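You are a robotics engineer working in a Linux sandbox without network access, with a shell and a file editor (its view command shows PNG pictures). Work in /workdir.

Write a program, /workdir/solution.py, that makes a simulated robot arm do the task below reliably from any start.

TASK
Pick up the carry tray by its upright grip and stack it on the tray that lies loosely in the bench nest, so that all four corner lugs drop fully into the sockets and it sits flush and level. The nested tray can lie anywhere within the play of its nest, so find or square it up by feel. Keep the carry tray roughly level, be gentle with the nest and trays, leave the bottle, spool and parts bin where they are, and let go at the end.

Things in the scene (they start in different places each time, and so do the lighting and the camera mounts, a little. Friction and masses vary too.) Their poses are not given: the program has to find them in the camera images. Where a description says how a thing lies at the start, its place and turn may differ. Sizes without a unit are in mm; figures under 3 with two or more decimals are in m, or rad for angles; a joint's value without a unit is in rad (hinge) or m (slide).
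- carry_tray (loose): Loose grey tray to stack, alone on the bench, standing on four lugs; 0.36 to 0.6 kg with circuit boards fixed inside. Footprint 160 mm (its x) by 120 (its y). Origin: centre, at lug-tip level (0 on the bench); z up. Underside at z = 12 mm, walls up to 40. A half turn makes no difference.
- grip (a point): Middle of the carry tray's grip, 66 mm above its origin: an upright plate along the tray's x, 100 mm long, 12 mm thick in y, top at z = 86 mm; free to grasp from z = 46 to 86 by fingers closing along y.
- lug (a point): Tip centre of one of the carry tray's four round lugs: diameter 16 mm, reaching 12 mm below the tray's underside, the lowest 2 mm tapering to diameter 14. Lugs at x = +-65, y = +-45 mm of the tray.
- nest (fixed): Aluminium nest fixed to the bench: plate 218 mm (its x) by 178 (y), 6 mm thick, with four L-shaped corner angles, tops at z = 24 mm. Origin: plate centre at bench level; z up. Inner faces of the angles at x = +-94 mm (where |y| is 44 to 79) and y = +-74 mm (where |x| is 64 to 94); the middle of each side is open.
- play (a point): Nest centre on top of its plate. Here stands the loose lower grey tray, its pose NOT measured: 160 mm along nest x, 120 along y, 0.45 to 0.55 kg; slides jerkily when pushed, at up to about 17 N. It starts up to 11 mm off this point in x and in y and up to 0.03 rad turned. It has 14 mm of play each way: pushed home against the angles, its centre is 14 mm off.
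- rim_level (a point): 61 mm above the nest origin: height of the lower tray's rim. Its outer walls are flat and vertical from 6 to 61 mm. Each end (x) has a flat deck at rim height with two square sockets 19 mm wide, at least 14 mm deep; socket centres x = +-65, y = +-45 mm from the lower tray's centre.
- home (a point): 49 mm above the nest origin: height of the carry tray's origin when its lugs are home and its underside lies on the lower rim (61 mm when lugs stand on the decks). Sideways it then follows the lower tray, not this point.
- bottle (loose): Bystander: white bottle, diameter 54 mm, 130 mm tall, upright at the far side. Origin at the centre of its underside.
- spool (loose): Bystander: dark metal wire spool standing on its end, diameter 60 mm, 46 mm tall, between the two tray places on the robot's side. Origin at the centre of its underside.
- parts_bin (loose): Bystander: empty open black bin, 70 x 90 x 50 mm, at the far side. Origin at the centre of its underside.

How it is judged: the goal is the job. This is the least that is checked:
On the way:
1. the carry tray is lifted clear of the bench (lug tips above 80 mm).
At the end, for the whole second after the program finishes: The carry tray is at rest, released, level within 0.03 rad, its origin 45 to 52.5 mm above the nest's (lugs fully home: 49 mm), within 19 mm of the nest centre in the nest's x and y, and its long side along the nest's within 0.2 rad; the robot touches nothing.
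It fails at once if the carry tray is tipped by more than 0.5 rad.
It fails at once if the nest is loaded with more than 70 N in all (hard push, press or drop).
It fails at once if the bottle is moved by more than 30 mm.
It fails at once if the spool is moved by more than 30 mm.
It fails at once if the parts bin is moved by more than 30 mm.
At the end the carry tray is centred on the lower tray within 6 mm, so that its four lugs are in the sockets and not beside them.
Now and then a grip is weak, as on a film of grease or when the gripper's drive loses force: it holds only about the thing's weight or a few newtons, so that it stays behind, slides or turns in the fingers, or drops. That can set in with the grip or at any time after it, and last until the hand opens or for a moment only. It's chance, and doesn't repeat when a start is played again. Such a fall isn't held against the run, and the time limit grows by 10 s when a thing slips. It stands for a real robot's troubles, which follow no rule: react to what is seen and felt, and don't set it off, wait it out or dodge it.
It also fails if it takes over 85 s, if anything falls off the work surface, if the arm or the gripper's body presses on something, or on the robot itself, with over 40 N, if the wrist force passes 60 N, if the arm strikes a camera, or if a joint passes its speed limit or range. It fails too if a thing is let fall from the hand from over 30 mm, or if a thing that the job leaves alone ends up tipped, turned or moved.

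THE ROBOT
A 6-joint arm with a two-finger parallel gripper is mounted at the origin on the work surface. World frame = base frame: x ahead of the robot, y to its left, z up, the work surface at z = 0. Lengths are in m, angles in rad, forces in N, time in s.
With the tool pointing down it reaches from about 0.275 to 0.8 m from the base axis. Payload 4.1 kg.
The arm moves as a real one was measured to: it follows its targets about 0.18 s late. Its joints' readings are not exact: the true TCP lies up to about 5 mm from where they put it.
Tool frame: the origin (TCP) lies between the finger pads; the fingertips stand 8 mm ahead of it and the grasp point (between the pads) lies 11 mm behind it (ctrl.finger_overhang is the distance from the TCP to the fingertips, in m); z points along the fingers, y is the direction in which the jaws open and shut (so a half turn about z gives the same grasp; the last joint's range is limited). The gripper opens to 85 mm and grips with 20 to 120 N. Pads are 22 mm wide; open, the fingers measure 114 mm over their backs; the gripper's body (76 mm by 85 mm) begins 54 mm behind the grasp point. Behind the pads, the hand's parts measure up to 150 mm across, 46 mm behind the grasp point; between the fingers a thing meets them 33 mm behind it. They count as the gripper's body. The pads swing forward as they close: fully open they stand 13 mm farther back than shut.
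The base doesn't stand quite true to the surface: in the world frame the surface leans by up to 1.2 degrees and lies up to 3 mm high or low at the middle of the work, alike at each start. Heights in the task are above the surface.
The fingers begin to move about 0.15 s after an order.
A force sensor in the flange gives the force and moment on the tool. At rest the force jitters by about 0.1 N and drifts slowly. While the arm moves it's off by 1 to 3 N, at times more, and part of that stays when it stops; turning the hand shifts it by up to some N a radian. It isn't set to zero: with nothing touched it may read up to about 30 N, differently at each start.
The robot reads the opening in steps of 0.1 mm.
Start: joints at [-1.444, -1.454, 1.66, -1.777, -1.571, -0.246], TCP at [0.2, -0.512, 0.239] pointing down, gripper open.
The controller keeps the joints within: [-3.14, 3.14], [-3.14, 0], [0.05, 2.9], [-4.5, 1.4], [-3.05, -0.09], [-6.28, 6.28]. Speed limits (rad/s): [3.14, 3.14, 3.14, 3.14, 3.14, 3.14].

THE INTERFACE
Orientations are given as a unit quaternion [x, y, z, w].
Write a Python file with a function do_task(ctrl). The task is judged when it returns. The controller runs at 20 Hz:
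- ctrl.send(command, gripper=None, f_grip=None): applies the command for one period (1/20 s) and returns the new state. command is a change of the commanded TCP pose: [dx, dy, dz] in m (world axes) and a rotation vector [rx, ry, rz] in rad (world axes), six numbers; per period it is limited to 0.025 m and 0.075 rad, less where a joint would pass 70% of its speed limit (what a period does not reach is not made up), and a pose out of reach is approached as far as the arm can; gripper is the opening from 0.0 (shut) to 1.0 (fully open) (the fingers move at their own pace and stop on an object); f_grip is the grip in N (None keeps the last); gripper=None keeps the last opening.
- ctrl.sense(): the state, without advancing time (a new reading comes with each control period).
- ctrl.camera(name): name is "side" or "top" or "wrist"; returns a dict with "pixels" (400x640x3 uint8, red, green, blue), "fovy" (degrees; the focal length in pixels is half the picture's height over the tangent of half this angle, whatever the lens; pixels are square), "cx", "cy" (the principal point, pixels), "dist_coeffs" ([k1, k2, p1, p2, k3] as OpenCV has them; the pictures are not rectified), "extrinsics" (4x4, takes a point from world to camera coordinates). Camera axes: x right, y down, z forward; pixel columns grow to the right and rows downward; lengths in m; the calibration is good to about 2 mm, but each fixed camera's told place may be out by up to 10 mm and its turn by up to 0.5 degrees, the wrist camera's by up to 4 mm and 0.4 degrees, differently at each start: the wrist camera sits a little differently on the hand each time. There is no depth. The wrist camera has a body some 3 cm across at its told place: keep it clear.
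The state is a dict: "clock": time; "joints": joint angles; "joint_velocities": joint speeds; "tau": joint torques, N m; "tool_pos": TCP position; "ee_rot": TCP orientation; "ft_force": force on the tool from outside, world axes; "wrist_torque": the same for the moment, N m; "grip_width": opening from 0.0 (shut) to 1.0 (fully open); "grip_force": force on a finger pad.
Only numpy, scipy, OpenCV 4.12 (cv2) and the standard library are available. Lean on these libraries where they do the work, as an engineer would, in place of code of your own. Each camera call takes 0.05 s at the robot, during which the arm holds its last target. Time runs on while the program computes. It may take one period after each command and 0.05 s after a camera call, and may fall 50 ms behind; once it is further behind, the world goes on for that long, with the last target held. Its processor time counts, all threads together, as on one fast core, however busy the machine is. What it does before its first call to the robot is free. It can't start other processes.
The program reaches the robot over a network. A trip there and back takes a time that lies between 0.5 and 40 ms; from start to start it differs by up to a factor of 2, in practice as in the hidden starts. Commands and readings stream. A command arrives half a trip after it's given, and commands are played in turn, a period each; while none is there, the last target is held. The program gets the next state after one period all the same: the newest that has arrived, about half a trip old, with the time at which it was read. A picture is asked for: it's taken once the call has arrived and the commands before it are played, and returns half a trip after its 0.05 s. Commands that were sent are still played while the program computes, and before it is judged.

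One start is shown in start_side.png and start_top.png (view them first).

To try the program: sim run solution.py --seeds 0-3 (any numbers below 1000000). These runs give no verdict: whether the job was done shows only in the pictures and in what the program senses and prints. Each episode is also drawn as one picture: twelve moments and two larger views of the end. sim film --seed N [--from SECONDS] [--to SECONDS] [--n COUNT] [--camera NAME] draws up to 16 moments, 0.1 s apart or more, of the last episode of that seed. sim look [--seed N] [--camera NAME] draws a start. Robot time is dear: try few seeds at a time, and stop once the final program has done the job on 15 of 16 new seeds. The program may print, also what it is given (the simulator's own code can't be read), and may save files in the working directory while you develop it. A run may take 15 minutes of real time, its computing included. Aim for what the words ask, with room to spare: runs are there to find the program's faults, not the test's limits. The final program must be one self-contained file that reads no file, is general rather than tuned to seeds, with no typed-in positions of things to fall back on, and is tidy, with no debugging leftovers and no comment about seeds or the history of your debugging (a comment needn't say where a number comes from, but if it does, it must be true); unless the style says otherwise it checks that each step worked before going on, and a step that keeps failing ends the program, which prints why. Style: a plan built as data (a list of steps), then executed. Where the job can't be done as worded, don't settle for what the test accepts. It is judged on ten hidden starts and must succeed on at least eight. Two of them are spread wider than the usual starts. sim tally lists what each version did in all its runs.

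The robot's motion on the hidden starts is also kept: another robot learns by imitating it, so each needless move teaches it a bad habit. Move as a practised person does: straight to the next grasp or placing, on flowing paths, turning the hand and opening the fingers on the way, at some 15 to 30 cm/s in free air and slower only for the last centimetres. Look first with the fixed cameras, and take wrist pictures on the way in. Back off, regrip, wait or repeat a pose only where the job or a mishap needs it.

View /workdir/start_side.png

View /workdir/start_top.png

```bash
cd /workdir; ls -la; sim --help; which sim; python3 -c "import cv2,scipy,numpy;print(cv2.__version__,scipy.__version__,numpy.__version__)"; nproc
```

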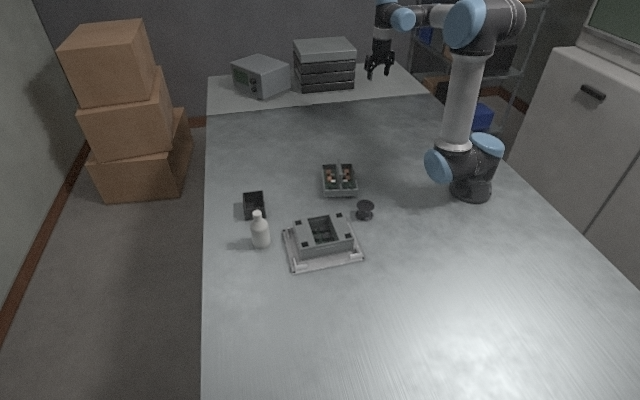

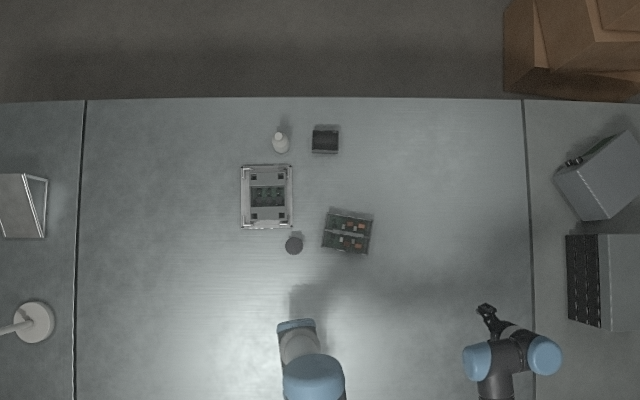

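```text
total 628
drwxr-xr-x  3 agent agent   4096 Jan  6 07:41 .
drwxr-xr-x 23 root  root    4096 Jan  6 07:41 ..
drwxr-xr-x  2 agent agent   4096 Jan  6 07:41 pics
-rw-r--r--  1 agent agent 329681 Jan  1  1970 start_side.png
-rw-r--r--  1 agent agent 297993 Jan  1  1970 start_top.png
usage: sim [-h] {run,look,film,tally} ...

positional arguments:
  {run,look,film,tally}

options:
  -h, --help            show this help message and exit
/bin/sim
4.12.0 1.16.1 2.3.5
4
```

```bash
cd /workdir; for c in run look film tally; do sim $c --help; done; ls pics; sim tally
```

```text
usage: sim run [-h] [--seeds SEEDS] [--film] program

positional arguments:
  program

options:
  -h, --help     show this help message and exit
  --seeds SEEDS
  --film
usage: sim look [-h] [--seed SEED] [--camera CAMERA]

options:
  -h, --help       show this help message and exit
  --seed SEED
  --camera CAMERA
usage: sim film [-h] [--seed SEED] [--from START] [--to STOP] [--n N]
                [--camera CAMERA]

options:
  -h, --help       show this help message and exit
  --seed SEED
  --from START
  --to STOP
  --n N
  --camera CAMERA
usage: sim tally [-h] [program]

positional arguments:
  program

options:
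  -h, --help  show this help message and exit
no runs yet
```

```bash
cd /workdir; mkdir -p data; cat > grab.py <<'E'
import numpy as np, pickle, time, os
def do_task(ctrl):
    s=ctrl.sense()
    d={'s':s}
    for n in ('top','side','wrist'):
        d[n]=ctrl.camera(n)
    k=len([f for f in os.listdir('data') if f.startswith('g')])
    pickle.dump(d,open(f'data/g{time.time():.3f}.pkl','wb'))
    np.set_printoptions(precision=4,suppress=True)
    print(s, ctrl.finger_overhang, [a for a in dir(ctrl) if a[0]!='_'])
    for n in ('top','side','wrist'):
        print(n,{k:v for k,v in d[n].items() if k!='pixels'})
E
sim run grab.py --seeds 0; ls data pics
```

```text
seed 0: ran (1.5 s)
  peaks (forces smoothed over 0.04 s; joint_speed as a share of its limit): {'wrist_N': 0.03, 'joint_speed': 0.0}
  printed:
    {'clock': 0.0, 'joints': array([-1.4441, -1.4535,  1.66  , -1.7773, -1.5708, -0.2461]), 'joint_velocities': array([ 0.0014, -0.0008, -0.0025, -0.0017, -0.0018, -0.0002]), 'tau': array([  0.3391, -28.6379, -22.5887,  -2.4997,  -0.0037,   0.0023]), 'tool_pos': array([ 0.2003, -0.5122,  0.2393]), 'ee_rot': array([ 0.8259, -0.5638, -0.    , -0.    ]), 'ft_force': array([  4.4451,   8.4121, -14.0818]), 'wrist_torque': array([ 0.2745, -0.0198,  0.0755]), 'grip_force': 0.0, 'grip_width': 0.999344262295082} 0.008 ['Unreachable', 'camera', 'finger_overhang', 'send', 'sense']
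    top {'fovy': 54.81535022844496, 'cx': 316.2404305831914, 'cy': 202.42440702084644, 'dist_coeffs': array([-0.0855,  0.    ,  0.    ,  0.    ,  0.    ]), 'extrinsics': array([[-0.0102, -0.9998,  0.0155, -0.0296],
           [-0.9921,  0.0081, -0.1253,  0.5854],
           [ 0.1251, -0.0167, -0.992 ,  1.2383],
           [ 0.    ,  0.    ,  0.    ,  1.    ]])}
    side {'fovy': 59.61402269826546, 'cx': 321.0121186129282, 'cy': 194.09878197594142, 'dist_coeffs': array([-0.0479,  0.    ,  0.    ,  0.    ,  0.    ]), 'extrinsics': array([[-0.9816,  0.1902,  0.0191,  0.5742],
           [ 0.1034,  0.6124, -0.7838,  0.0108],
           [-0.1608, -0.7673, -0.6208,  1.2499],
           [ 0.    ,  0.    ,  0.    ,  1.    ]])}
    wrist {'fovy': 63.306400947047734, 'cx': 316.7120916774858, 'cy': 207.20047826805674, 'dist_coeffs': array([0.0113, 0.    , 0.    , 0.    , 0.    ]), 'extrinsics': array([[-0.9309, -0.3654,  0.0008,  0.0073],
           [-0.3449,  0.8796,  0.3277,  0.4776],
           [-0.1204,  0.3048, -0.9448,  0.5621],
           [ 0.    ,  0.    ,  0.    ,  1.    ]])}
1 run
data:
g1799221389.693.pkl

pics:
```

```bash
cd /workdir; sed -i '/print/d;/for n in (.top.,.side.,.wrist.):$/{x;s/^/x/;/xx/{x;d};x}' grab.py; cat grab.py; sim run grab.py --seeds 1-11 | grep -c ran; ls data pics .; cat > mont.py <<'E'
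import pickle,glob,cv2,numpy as np
fs=sorted(glob.glob('data/g*.pkl'))
T=[];S=[]
for f in fs:
    d=pickle.load(open(f,'rb'))
    T.append(cv2.resize(d['top']['pixels'][90:310,180:460,::-1],None,fx=1.75,fy=1.75,interpolation=cv2.INTER_CUBIC))
    S.append(cv2.resize(d['side']['pixels'][110:330,180:460,::-1],None,fx=1.75,fy=1.75,interpolation=cv2.INTER_CUBIC))
for n,L in (('T',T),('S',S)):
    cv2.imwrite(f'm{n}.png',np.vstack([np.hstack(L[i:i+4]) for i in range(0,12,4)]))
E
python3 mont.py
```

```text
import numpy as np, pickle, time, os
def do_task(ctrl):
    s=ctrl.sense()
    d={'s':s}
    for n in ('top','side','wrist'):
        d[n]=ctrl.camera(n)
    k=len([f for f in os.listdir('data') if f.startswith('g')])
    pickle.dump(d,open(f'data/g{time.time():.3f}.pkl','wb'))
11
.:
data
grab.py
pics
start_side.png
start_top.png

data:
g1799221389.693.pkl
g1799221399.346.pkl
g1799221399.448.pkl
g1799221399.560.pkl
g1799221399.742.pkl
g1799221402.703.pkl
g1799221402.734.pkl
g1799221403.363.pkl
g1799221403.547.pkl
g1799221405.686.pkl
g1799221405.952.pkl
g1799221406.136.pkl

pics:
```

View /workdir/mT.png

View /workdir/mS.png

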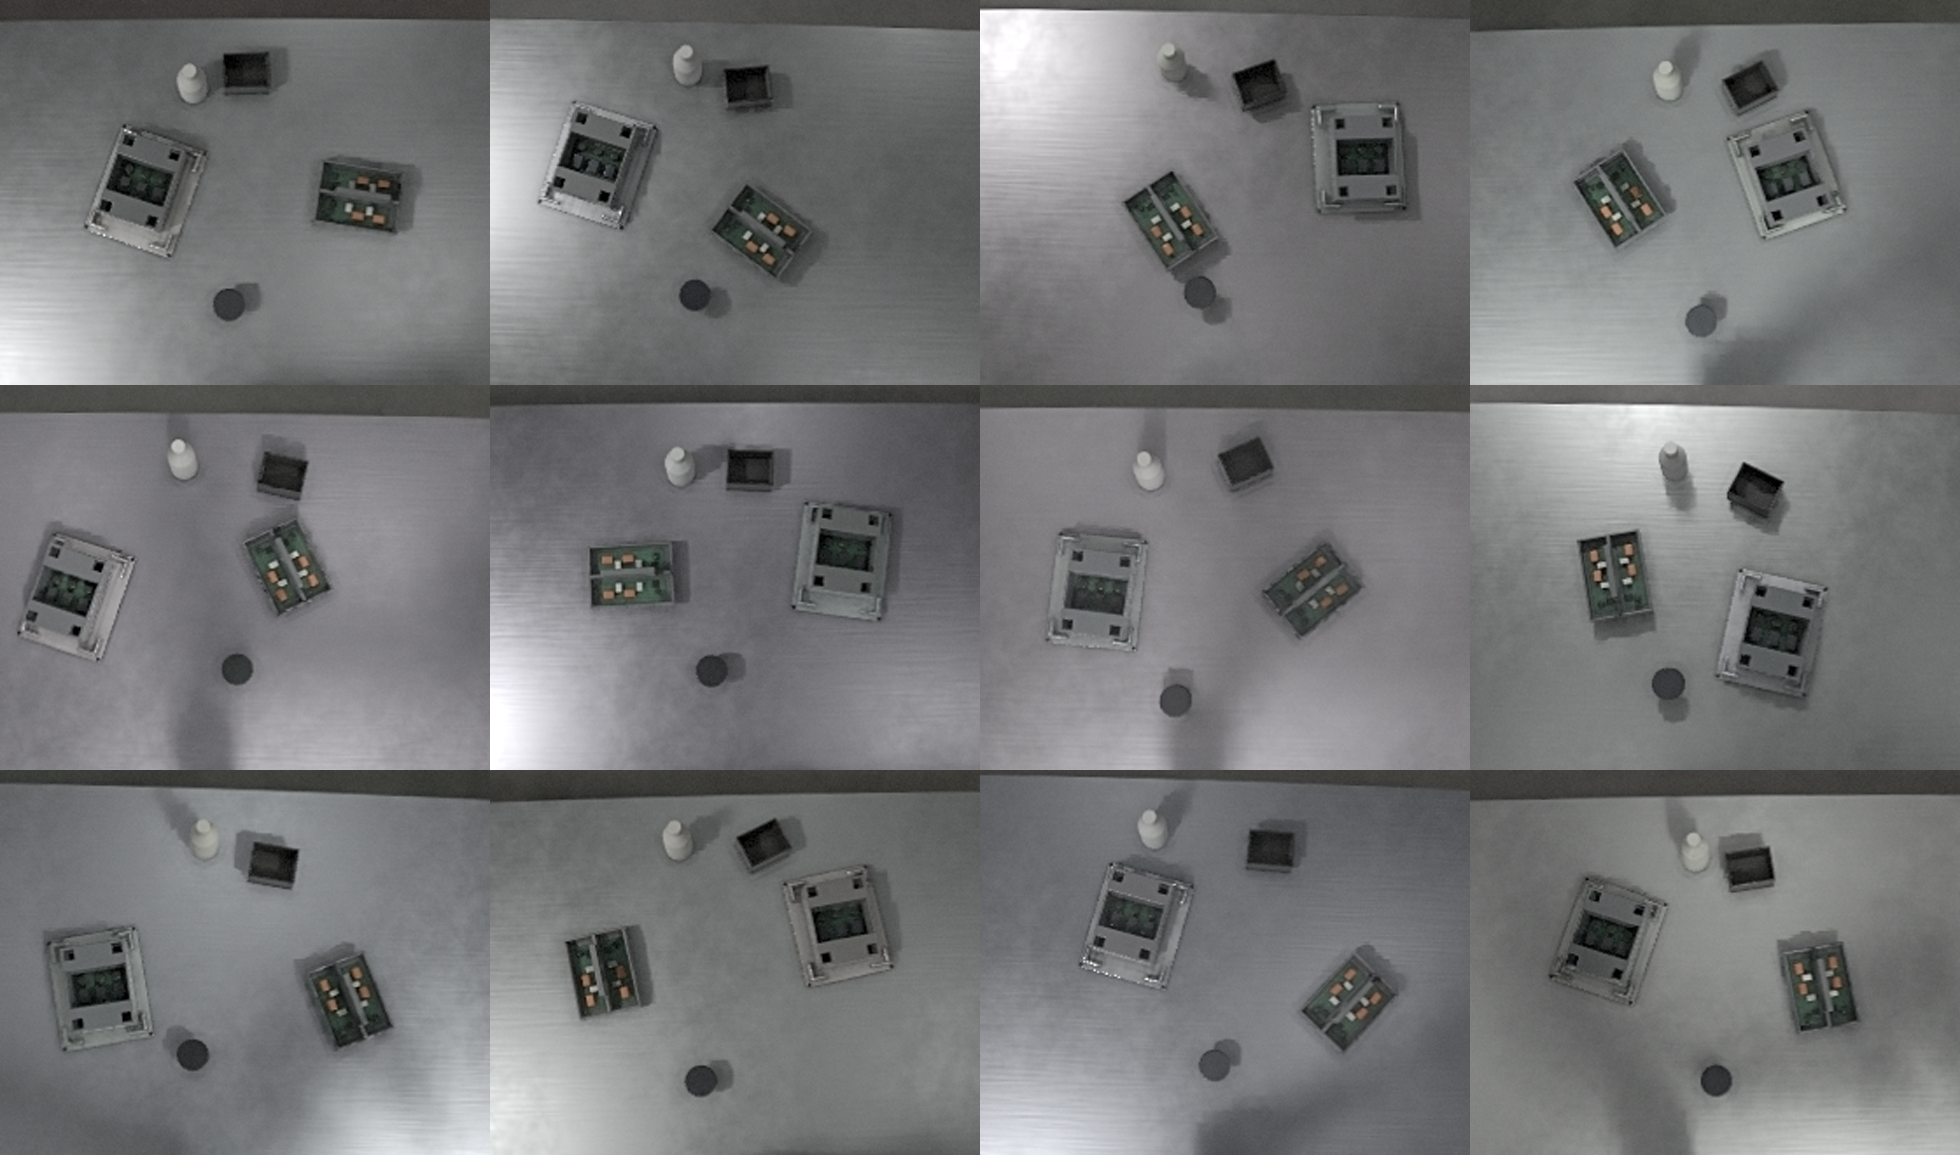

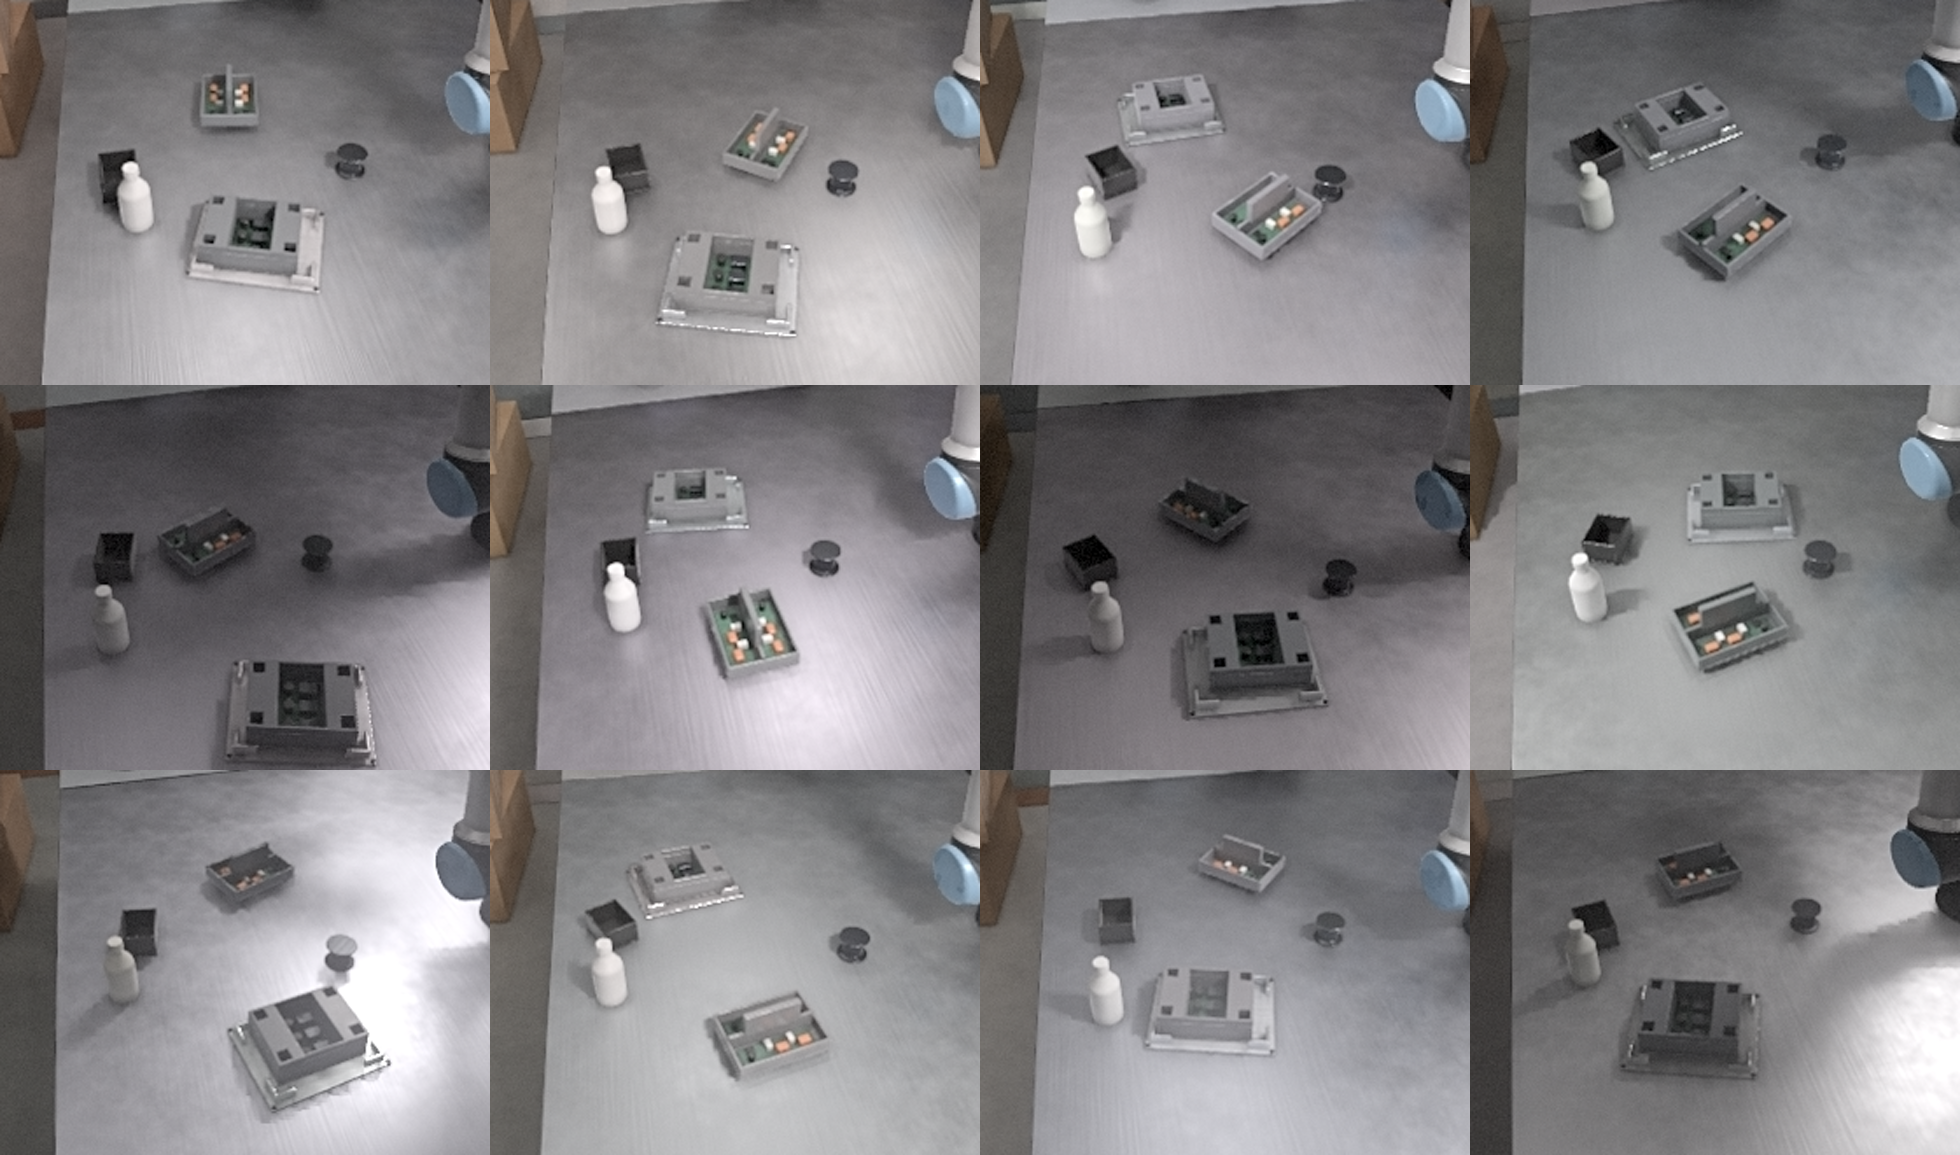

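```bash
cd /workdir; cat > bev.py <<'E'
import pickle,glob,cv2,numpy as np
from scipy.spatial.transform import Rotation as R
def proj(c,P):
    E=c['extrinsics'];f=200/np.tan(np.radians(c['fovy'])/2)
    q=P@E[:3,:3].T+E[:3,3];u=q[...,:2]/q[...,2:]
    r2=(u**2).sum(-1,keepdims=True)
    return u*(1+c['dist_coeffs'][0]*r2)*f+[c['cx'],c['cy']]
if __name__=='__main__':
  L=[]
  for f in sorted(glob.glob('data/g*.pkl')):
    d=pickle.load(open(f,'rb'))
    xs=np.arange(.85,.25,-.001);ys=np.arange(.4,-.4,-.001)
    X,Y=np.meshgrid(xs,ys,indexing='ij')
    uv=proj(d['top'],np.dstack([X,Y,X*0+.05])).astype(np.float32)
    L.append(cv2.remap(d['top']['pixels'][...,::-1],uv,None,cv2.INTER_CUBIC))
    s=d['s'];T=np.eye(4);T[:3,:3]=R.from_quat(s['ee_rot']).as_matrix();T[:3,3]=s['tool_pos']
    M=np.linalg.inv(T)@np.linalg.inv(d['wrist']['extrinsics'])
    print(np.round(M[:3,3]*1000,1),np.round(R.from_matrix(M[:3,:3]).as_euler('xyz',degrees=True),2),[round(d[k]['fovy'],1) for k in('top','side','wrist')],d['wrist']['dist_coeffs'],np.round(np.linalg.inv(d['top']['extrinsics'])[:3,3],3))
  cv2.imwrite('m.png',np.vstack([np.hstack(L[i:i+2]) for i in (0,6)]))
E
python3 bev.py
```

View /workdir/m.png

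```text
[  85.5   -8.3 -135.3] [-1.913e+01  4.000e-02  8.993e+01] [54.8, 59.6, 63.3] [0.01128156 0.         0.         0.         0.        ] [ 0.425 -0.014  1.302]
[  85.5   -8.3 -135.3] [-1.913e+01  4.000e-02  8.993e+01] [54.8, 59.6, 63.3] [0.01128156 0.         0.         0.         0.        ] [0.418 0.014 1.329]
[  85.5   -8.3 -135.3] [-1.913e+01  4.000e-02  8.993e+01] [54.8, 59.6, 63.3] [0.01128156 0.         0.         0.         0.        ] [ 0.431 -0.003  1.33 ]
[  85.5   -8.3 -135.3] [-1.913e+01  4.000e-02  8.993e+01] [54.8, 59.6, 63.3] [0.01128156 0.         0.         0.         0.        ] [ 4.03e-01 -1.00e-03  1.32e+00]
[  85.5   -8.3 -135.3] [-1.913e+01  4.000e-02  8.993e+01] [54.8, 59.6, 63.3] [0.01128156 0.         0.         0.         0.        ] [ 0.405 -0.015  1.322]
[  85.5   -8.3 -135.3] [-1.913e+01  4.000e-02  8.993e+01] [54.8, 59.6, 63.3] [0.01128156 0.         0.         0.         0.        ] [0.415 0.009 1.31 ]
[  85.5   -8.3 -135.3] [-1.913e+01  4.000e-02  8.993e+01] [54.8, 59.6, 63.3] [0.01128156 0.         0.         0.         0.        ] [ 0.441 -0.016  1.316]
[  85.5   -8.3 -135.3] [-1.913e+01  4.000e-02  8.993e+01] [54.8, 59.6, 63.3] [0.01128156 0.         0.         0.         0.        ] [ 0.399 -0.013  1.305]
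[  85.5   -8.3 -135.3] [-1.913e+01  4.000e-02  8.993e+01] [54.8, 59.6, 63.3] [0.01128156 0.         0.         0.         0.        ] [0.437 0.004 1.319]
[  85.5   -8.3 -135.3] [-1.913e+01  4.000e-02  8.993e+01] [54.8, 59.6, 63.3] [0.01128156 0.         0.         0.         0.        ] [ 4.180e-01 -1.000e-03  1.327e+00]
[  85.5   -8.3 -135.3] [-1.913e+01  4.000e-02  8.993e+01] [54.8, 59.6, 63.3] [0.01128156 0.         0.         0.         0.        ] [ 0.442 -0.015  1.331]
[  85.5   -8.3 -135.3] [-1.913e+01  4.000e-02  8.993e+01] [54.8, 59.6, 63.3] [0.01128156 0.         0.         0.         0.        ] [ 0.41  -0.011  1.332]
```

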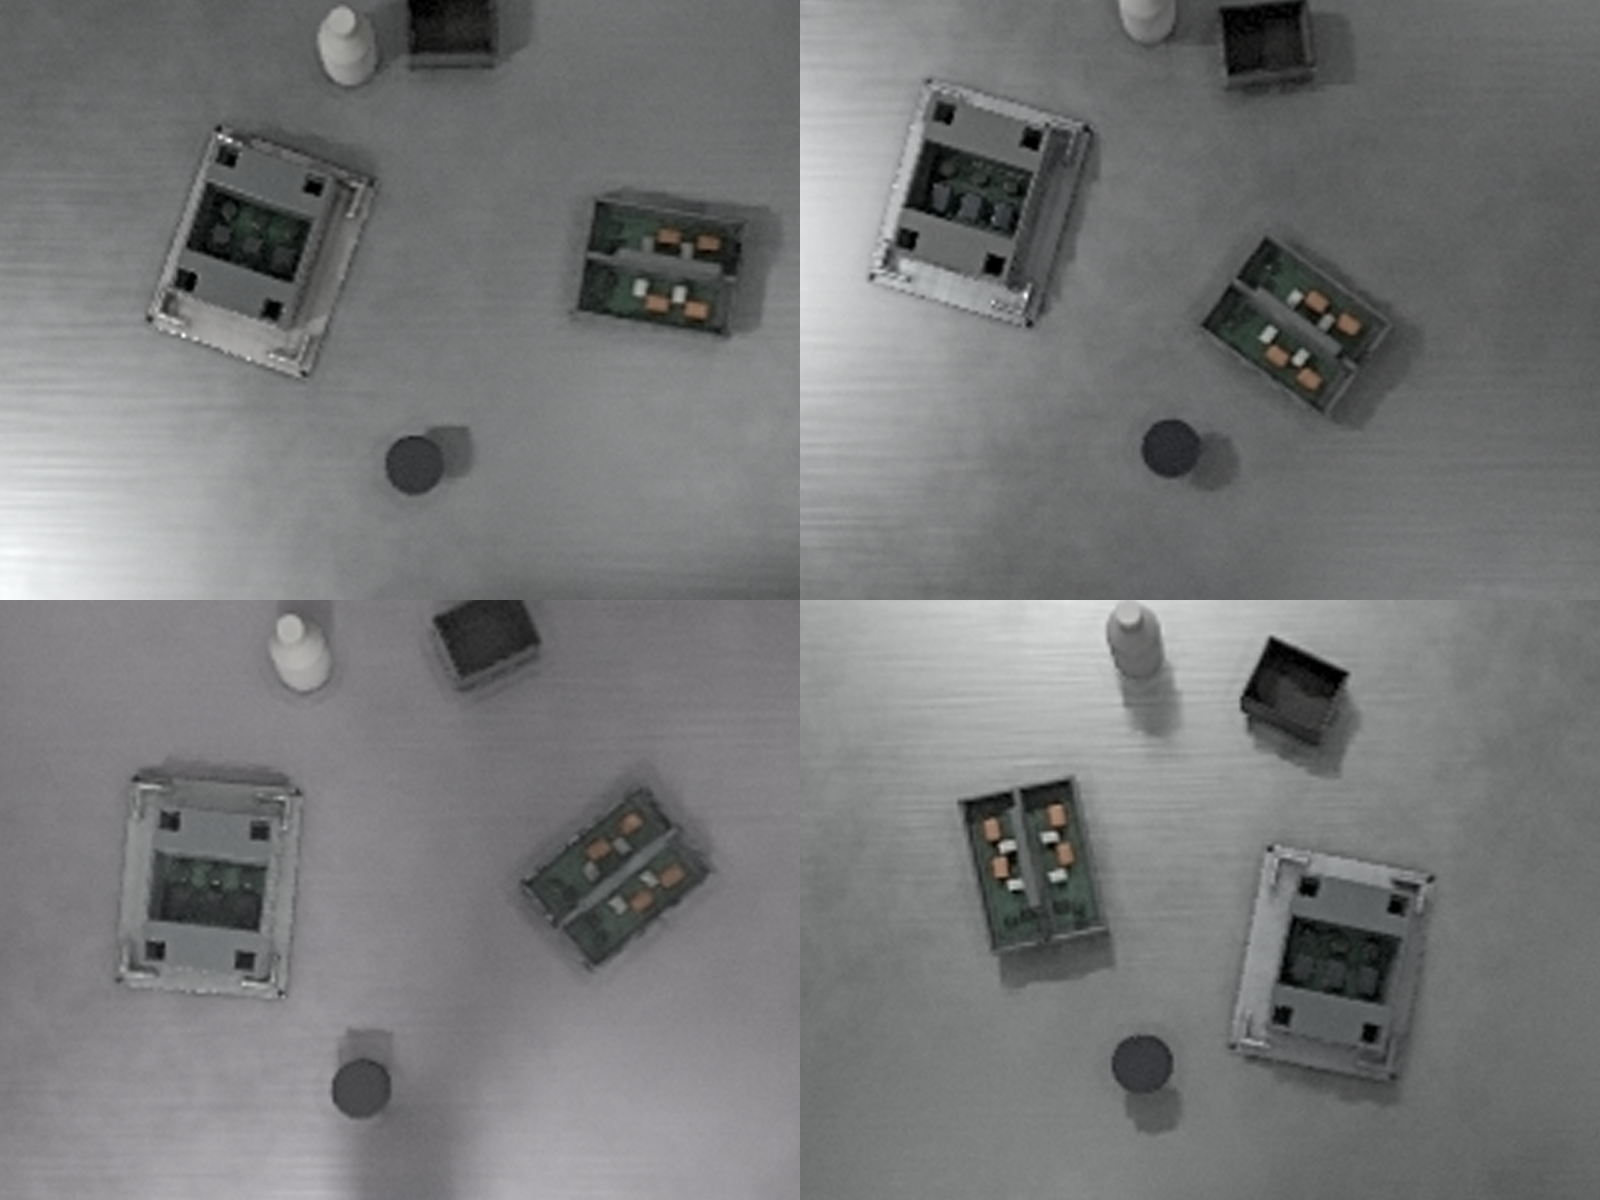

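```bash
cd /workdir; cat > det.py <<'E'
import numpy as np, cv2
from bev import proj
CELL=0.003
def plan(c,z):
    xs=np.arange(.15,.9,CELL);ys=np.arange(-.55,.55,CELL)
    X,Y=np.meshgrid(xs,ys)
    uv=proj(c,np.dstack([X,Y,X*0+z])).astype(np.float32)
    return cv2.remap(c['pixels'],uv,None,cv2.INTER_LINEAR,borderMode=cv2.BORDER_REPLICATE).astype(np.float32),xs,ys
def box(x,y,cx,cy,hx,hy): return (np.abs(np.abs(x)-cx)<hx)&(np.abs(np.abs(y)-cy)<hy)
def kern(fn,a):
    g=(np.arange(75*3)-112)*CELL/3*1000
    X,Y=np.meshgrid(g,g);x=X*np.cos(a)+Y*np.sin(a);y=-X*np.sin(a)+Y*np.cos(a)
    return [cv2.resize((p/p.sum()-n/n.sum()).astype(np.float32)*9,(75,75),interpolation=cv2.INTER_AREA) for p,n in fn(x,y)]
def lower(x,y):
    s=box(x,y,65,45,8,8); d=box(x,y,60,0,19,59)&~box(x,y,65,45,11,11)
    return [(d,s),(d,box(x,y,0,0,35,52))]
def carry(x,y):
    b=box(x,y,0,31,73,22)
    return [(box(x,y,0,0,75,5)|(box(x,y,0,0,92,72)&~box(x,y,0,0,77,57)),b)]
A=np.radians(np.arange(-90,90,5))
KL=[kern(lower,a) for a in A];KC=[kern(carry,a)[0] for a in A]
def detect(c):
    im,xs,ys=plan(c,.061);g=np.log(im.mean(2)+8)
    S=np.array([np.minimum(cv2.filter2D(g,-1,k[0]),cv2.filter2D(g,-1,k[1])) for k in KL])
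    a,j,i=np.unravel_index(S.argmax(),S.shape);lo=(xs[i],ys[j],A[a]);sl=S.max()
    S[:,max(j-15,0):j+15,max(i-15,0):i+15]=0; sl2=S.max()
    im,xs,ys=plan(c,.035);l=np.log(im+8);ch=l-l.mean(2,keepdims=True);ch-=np.median(ch,axis=(0,1))
    col=np.minimum(np.linalg.norm(cv2.GaussianBlur(ch,None,.8),axis=2),.2)
    S=np.array([-cv2.filter2D(col,-1,k) for k in KC])
    a,j,i=np.unravel_index(S.argmax(),S.shape);ca=(xs[i],ys[j],A[a]);sc=S.max()
    S[:,max(j-25,0):j+25,max(i-25,0):i+25]=0
    return lo,ca,(sl,sl2,sc,S.max()),col
if __name__=='__main__':
    import pickle,glob,time
    L=[]
    for f in sorted(glob.glob('data/g*.pkl')):
        d=pickle.load(open(f,'rb'));t=time.process_time()
        lo,ca,s,col=detect(d['top']);print(np.round(lo,3),np.round(ca,3),np.round(s,3),time.process_time()-t)
        im=cv2.resize(d['top']['pixels'][...,::-1],None,fx=2,fy=2)
        for p,z in((lo,.061),(ca,.04)):
            c,s_=np.cos(p[2]),np.sin(p[2])
            P=np.array([[p[0]+c*x-s_*y,p[1]+s_*x+c*y,z] for x,y in((.08,.06),(.08,-.06),(-.08,-.06),(-.08,.06))])
            cv2.polylines(im,[np.int32(proj(d['top'],P)*2+.5)],True,(0,0,255))
        L.append(np.vstack([im[230:560,400:880],cv2.cvtColor(cv2.resize(np.uint8(col.T[::-1,::-1]*1200),(480,300)),cv2.COLOR_GRAY2BGR)]))
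    cv2.imwrite('m.png',np.vstack([np.hstack(L[i:i+4]) for i in range(0,12,4)]))
E
python3 det.py
```

View /workdir/m.png

```text
[ 0.615  0.149 -0.349] [ 0.585 -0.259  1.396] [0.921 0.427 0.096 0.07 ] 0.4759338980000001
[ 0.66   0.23  -0.262] [ 0.528 -0.094  0.96 ] [0.862 0.469 0.1   0.085] 0.46110045499999996
[ 0.645 -0.289  0.087] [0.519 0.083 0.611] [0.972 0.331 0.098 0.055] 0.4663697990000002
[ 0.609 -0.163  0.262] [0.576 0.158 0.611] [0.725 0.36  0.103 0.053] 0.5208413219999999
[ 0.558  0.314 -0.349] [ 0.615 -0.106  0.436] [0.798 0.354 0.1   0.052] 0.5366599929999998
[ 0.627 -0.253 -0.175] [ 0.588  0.155 -1.571] [0.835 0.343 0.105 0.056] 0.550098523
[ 0.558  0.191 -0.087] [ 0.573 -0.217 -0.873] [0.613 0.256 0.066 0.042] 0.534076711
[ 0.489 -0.136 -0.175] [0.588 0.17  0.262] [0.865 0.424 0.083 0.06 ] 0.5306382980000004
[0.537 0.218 0.175] [ 0.522 -0.259  0.436] [0.943 0.369 0.096 0.05 ] 0.556081378
[ 0.675 -0.244  0.175] [0.588 0.221 0.262] [0.872 0.401 0.094 0.076] 0.5526231250000002
[ 0.651  0.134 -0.262] [ 0.498 -0.289 -0.785] [0.625 0.273 0.079 0.035] 0.5497472419999996
[ 0.633  0.182 -0.349] [ 0.534 -0.229  0.175] [0.827 0.382 0.086 0.051] 0.5392596139999997
```

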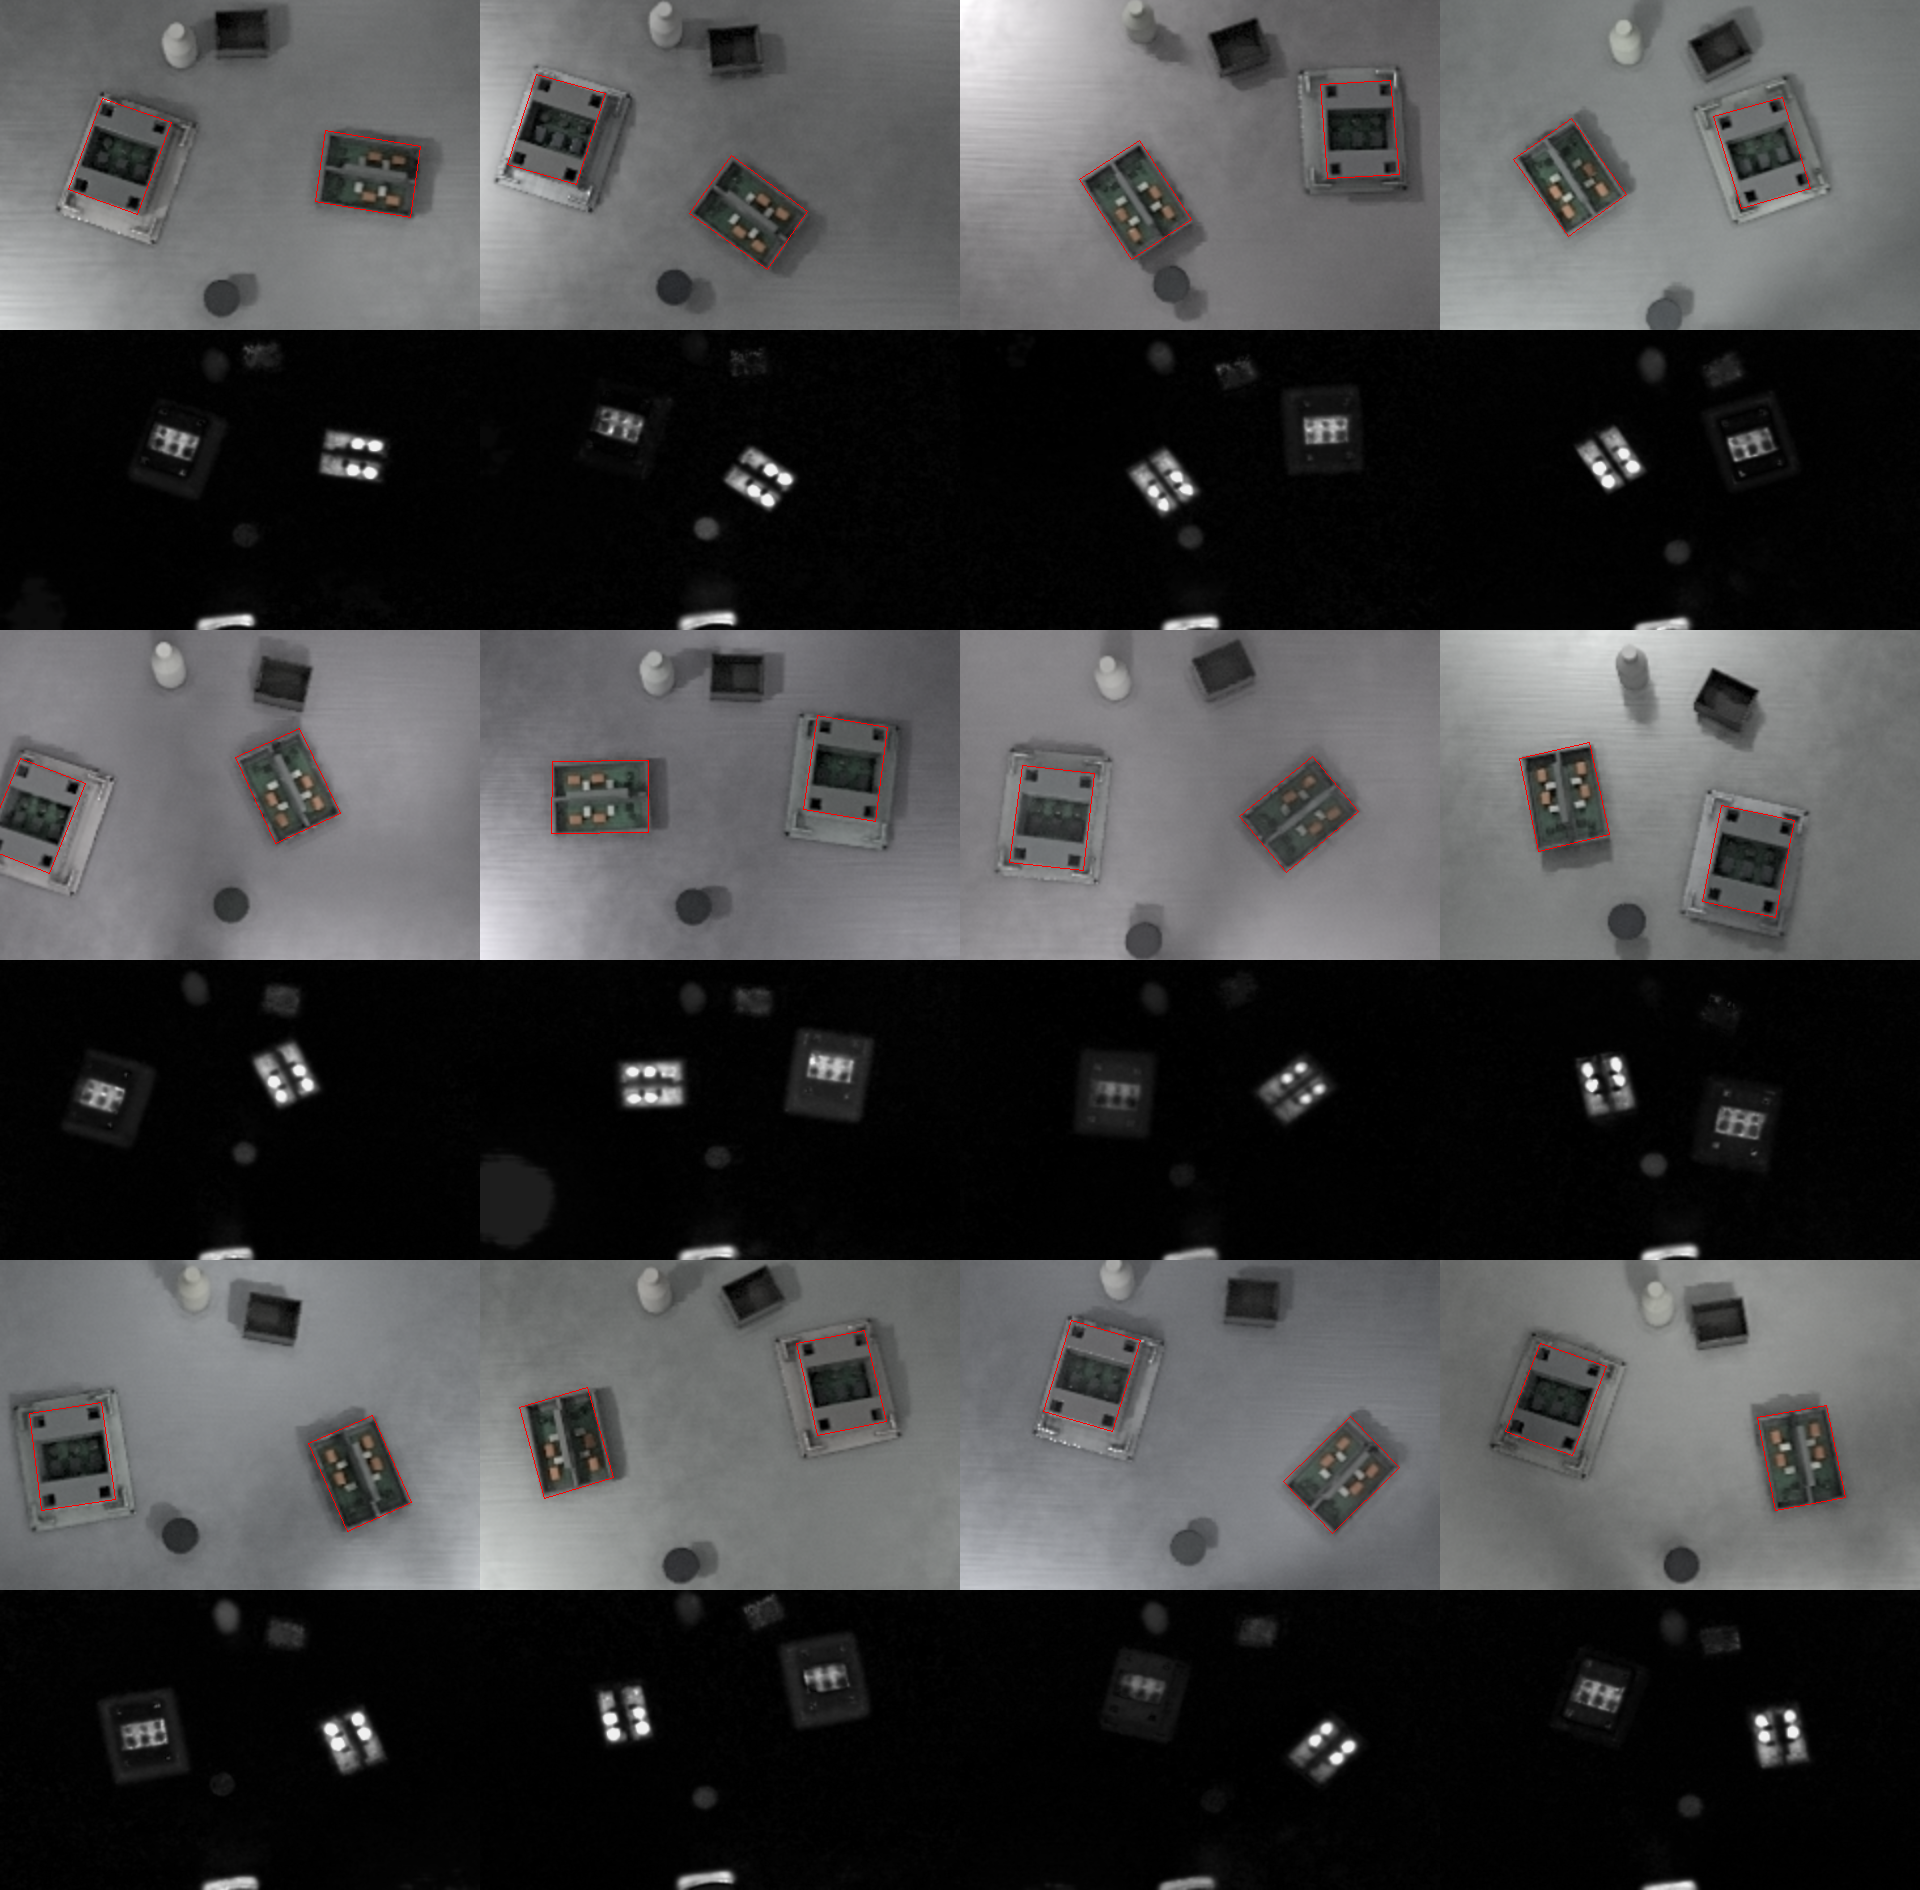

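```bash
cd /workdir; cat bev.py | sed '/^if __name__/,$d' > ex1.py; sed '/^if __name__/,$d;/from bev/d' det.py >> ex1.py; cat >> ex1.py <<'E'
import time
def do_task(ctrl):
    log=[];pics=[]
    s=ctrl.sense();top=ctrl.camera('top');lo,ca,_,_=detect(top)
    st={'p':s['tool_pos'].copy(),'r':R.from_quat(s['ee_rot'])}
    def down(y): return R.from_euler('z',y)*R.from_euler('x',np.pi)
    def send(p,r,**k):
        s=ctrl.send(np.r_[p-st['p'],(r*st['r'].inv()).as_rotvec()],**k);st['p']=p;st['r']=r
        log.append((p,r.as_quat(),s));return s
    def pic(tag):
        a=ctrl.sense();c=ctrl.camera('wrist');pics.append((tag,c,a,ctrl.sense()))
    def move(p,y,T,every=0,tag='',**k):
        p0,r0=st['p'],st['r'];w=(down(y)*r0.inv()).as_rotvec();n=int(T*20)
        for i in range(1,n+1):
            u=i/n;u=u*u*(3-2*u)
            send(p0+(np.array(p)-p0)*u,R.from_rotvec(w*u)*r0,**k)
            if every and i%every==0: pic(tag)
    def wait(n,**k):
        for i in range(n): s=send(st['p'],st['r'],**k)
        return s
    y=ca[2] if ca[2]<1.2 else ca[2]-np.pi
    move([ca[0],ca[1],.18],y,2.5,10,'in');wait(8);pic('above')
    move([ca[0],ca[1],.12],y,.6,gripper=.7);wait(8);pic('above2')
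    move([ca[0],ca[1],.06],y,.8);wait(8);pic('at')
    wait(20,gripper=0.,f_grip=80);pic('closed')
    move([ca[0],ca[1],.155],y,1.);wait(10);pic('lifted')
    move([lo[0],lo[1],.155],lo[2],2.5,5,'carry');wait(10);pic('over')
    move([lo[0],lo[1],.135],lo[2],.5);f0=wait(10)['ft_force'];pic('low')
    for i in range(80):
        s=send(st['p']-[0,0,.0005],st['r'])
        if s['ft_force'][2]-f0[2]>8:break
    wait(10);pic('touch')
    pickle.dump((top,lo,ca,log,pics),open(f'data/e{ca[0]:.3f}_{ca[1]:.3f}.pkl','wb'))
E
sim run ex1.py --seeds 0-1 --film; ls data pics
```

```text
seed 0: ran (17.56 s, 0.43 s of it while the program computed)
  peaks (forces smoothed over 0.04 s; joint_speed as a share of its limit): {'wrist_N': 20.88, 'joint_speed': 0.26}
seed 1: ran (16.57 s, 0.39 s of it while the program computed)
  peaks (forces smoothed over 0.04 s; joint_speed as a share of its limit): {'wrist_N': 18.83, 'joint_speed': 0.34}
seed 0 drawn, picture: /workdir/pics/film_14_0.png
seed 1 drawn, picture: /workdir/pics/film_14_1.png
2 run
data:
e0.576_0.158.pkl
e0.585_-0.259.pkl
g1799221389.693.pkl
g1799221399.346.pkl
g1799221399.448.pkl
g1799221399.560.pkl
g1799221399.742.pkl
g1799221402.703.pkl
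g1799221402.734.pkl
g1799221403.363.pkl
g1799221403.547.pkl
g1799221405.686.pkl
g1799221405.952.pkl
g1799221406.136.pkl

pics:
film_14_0.png
film_14_1.png
```

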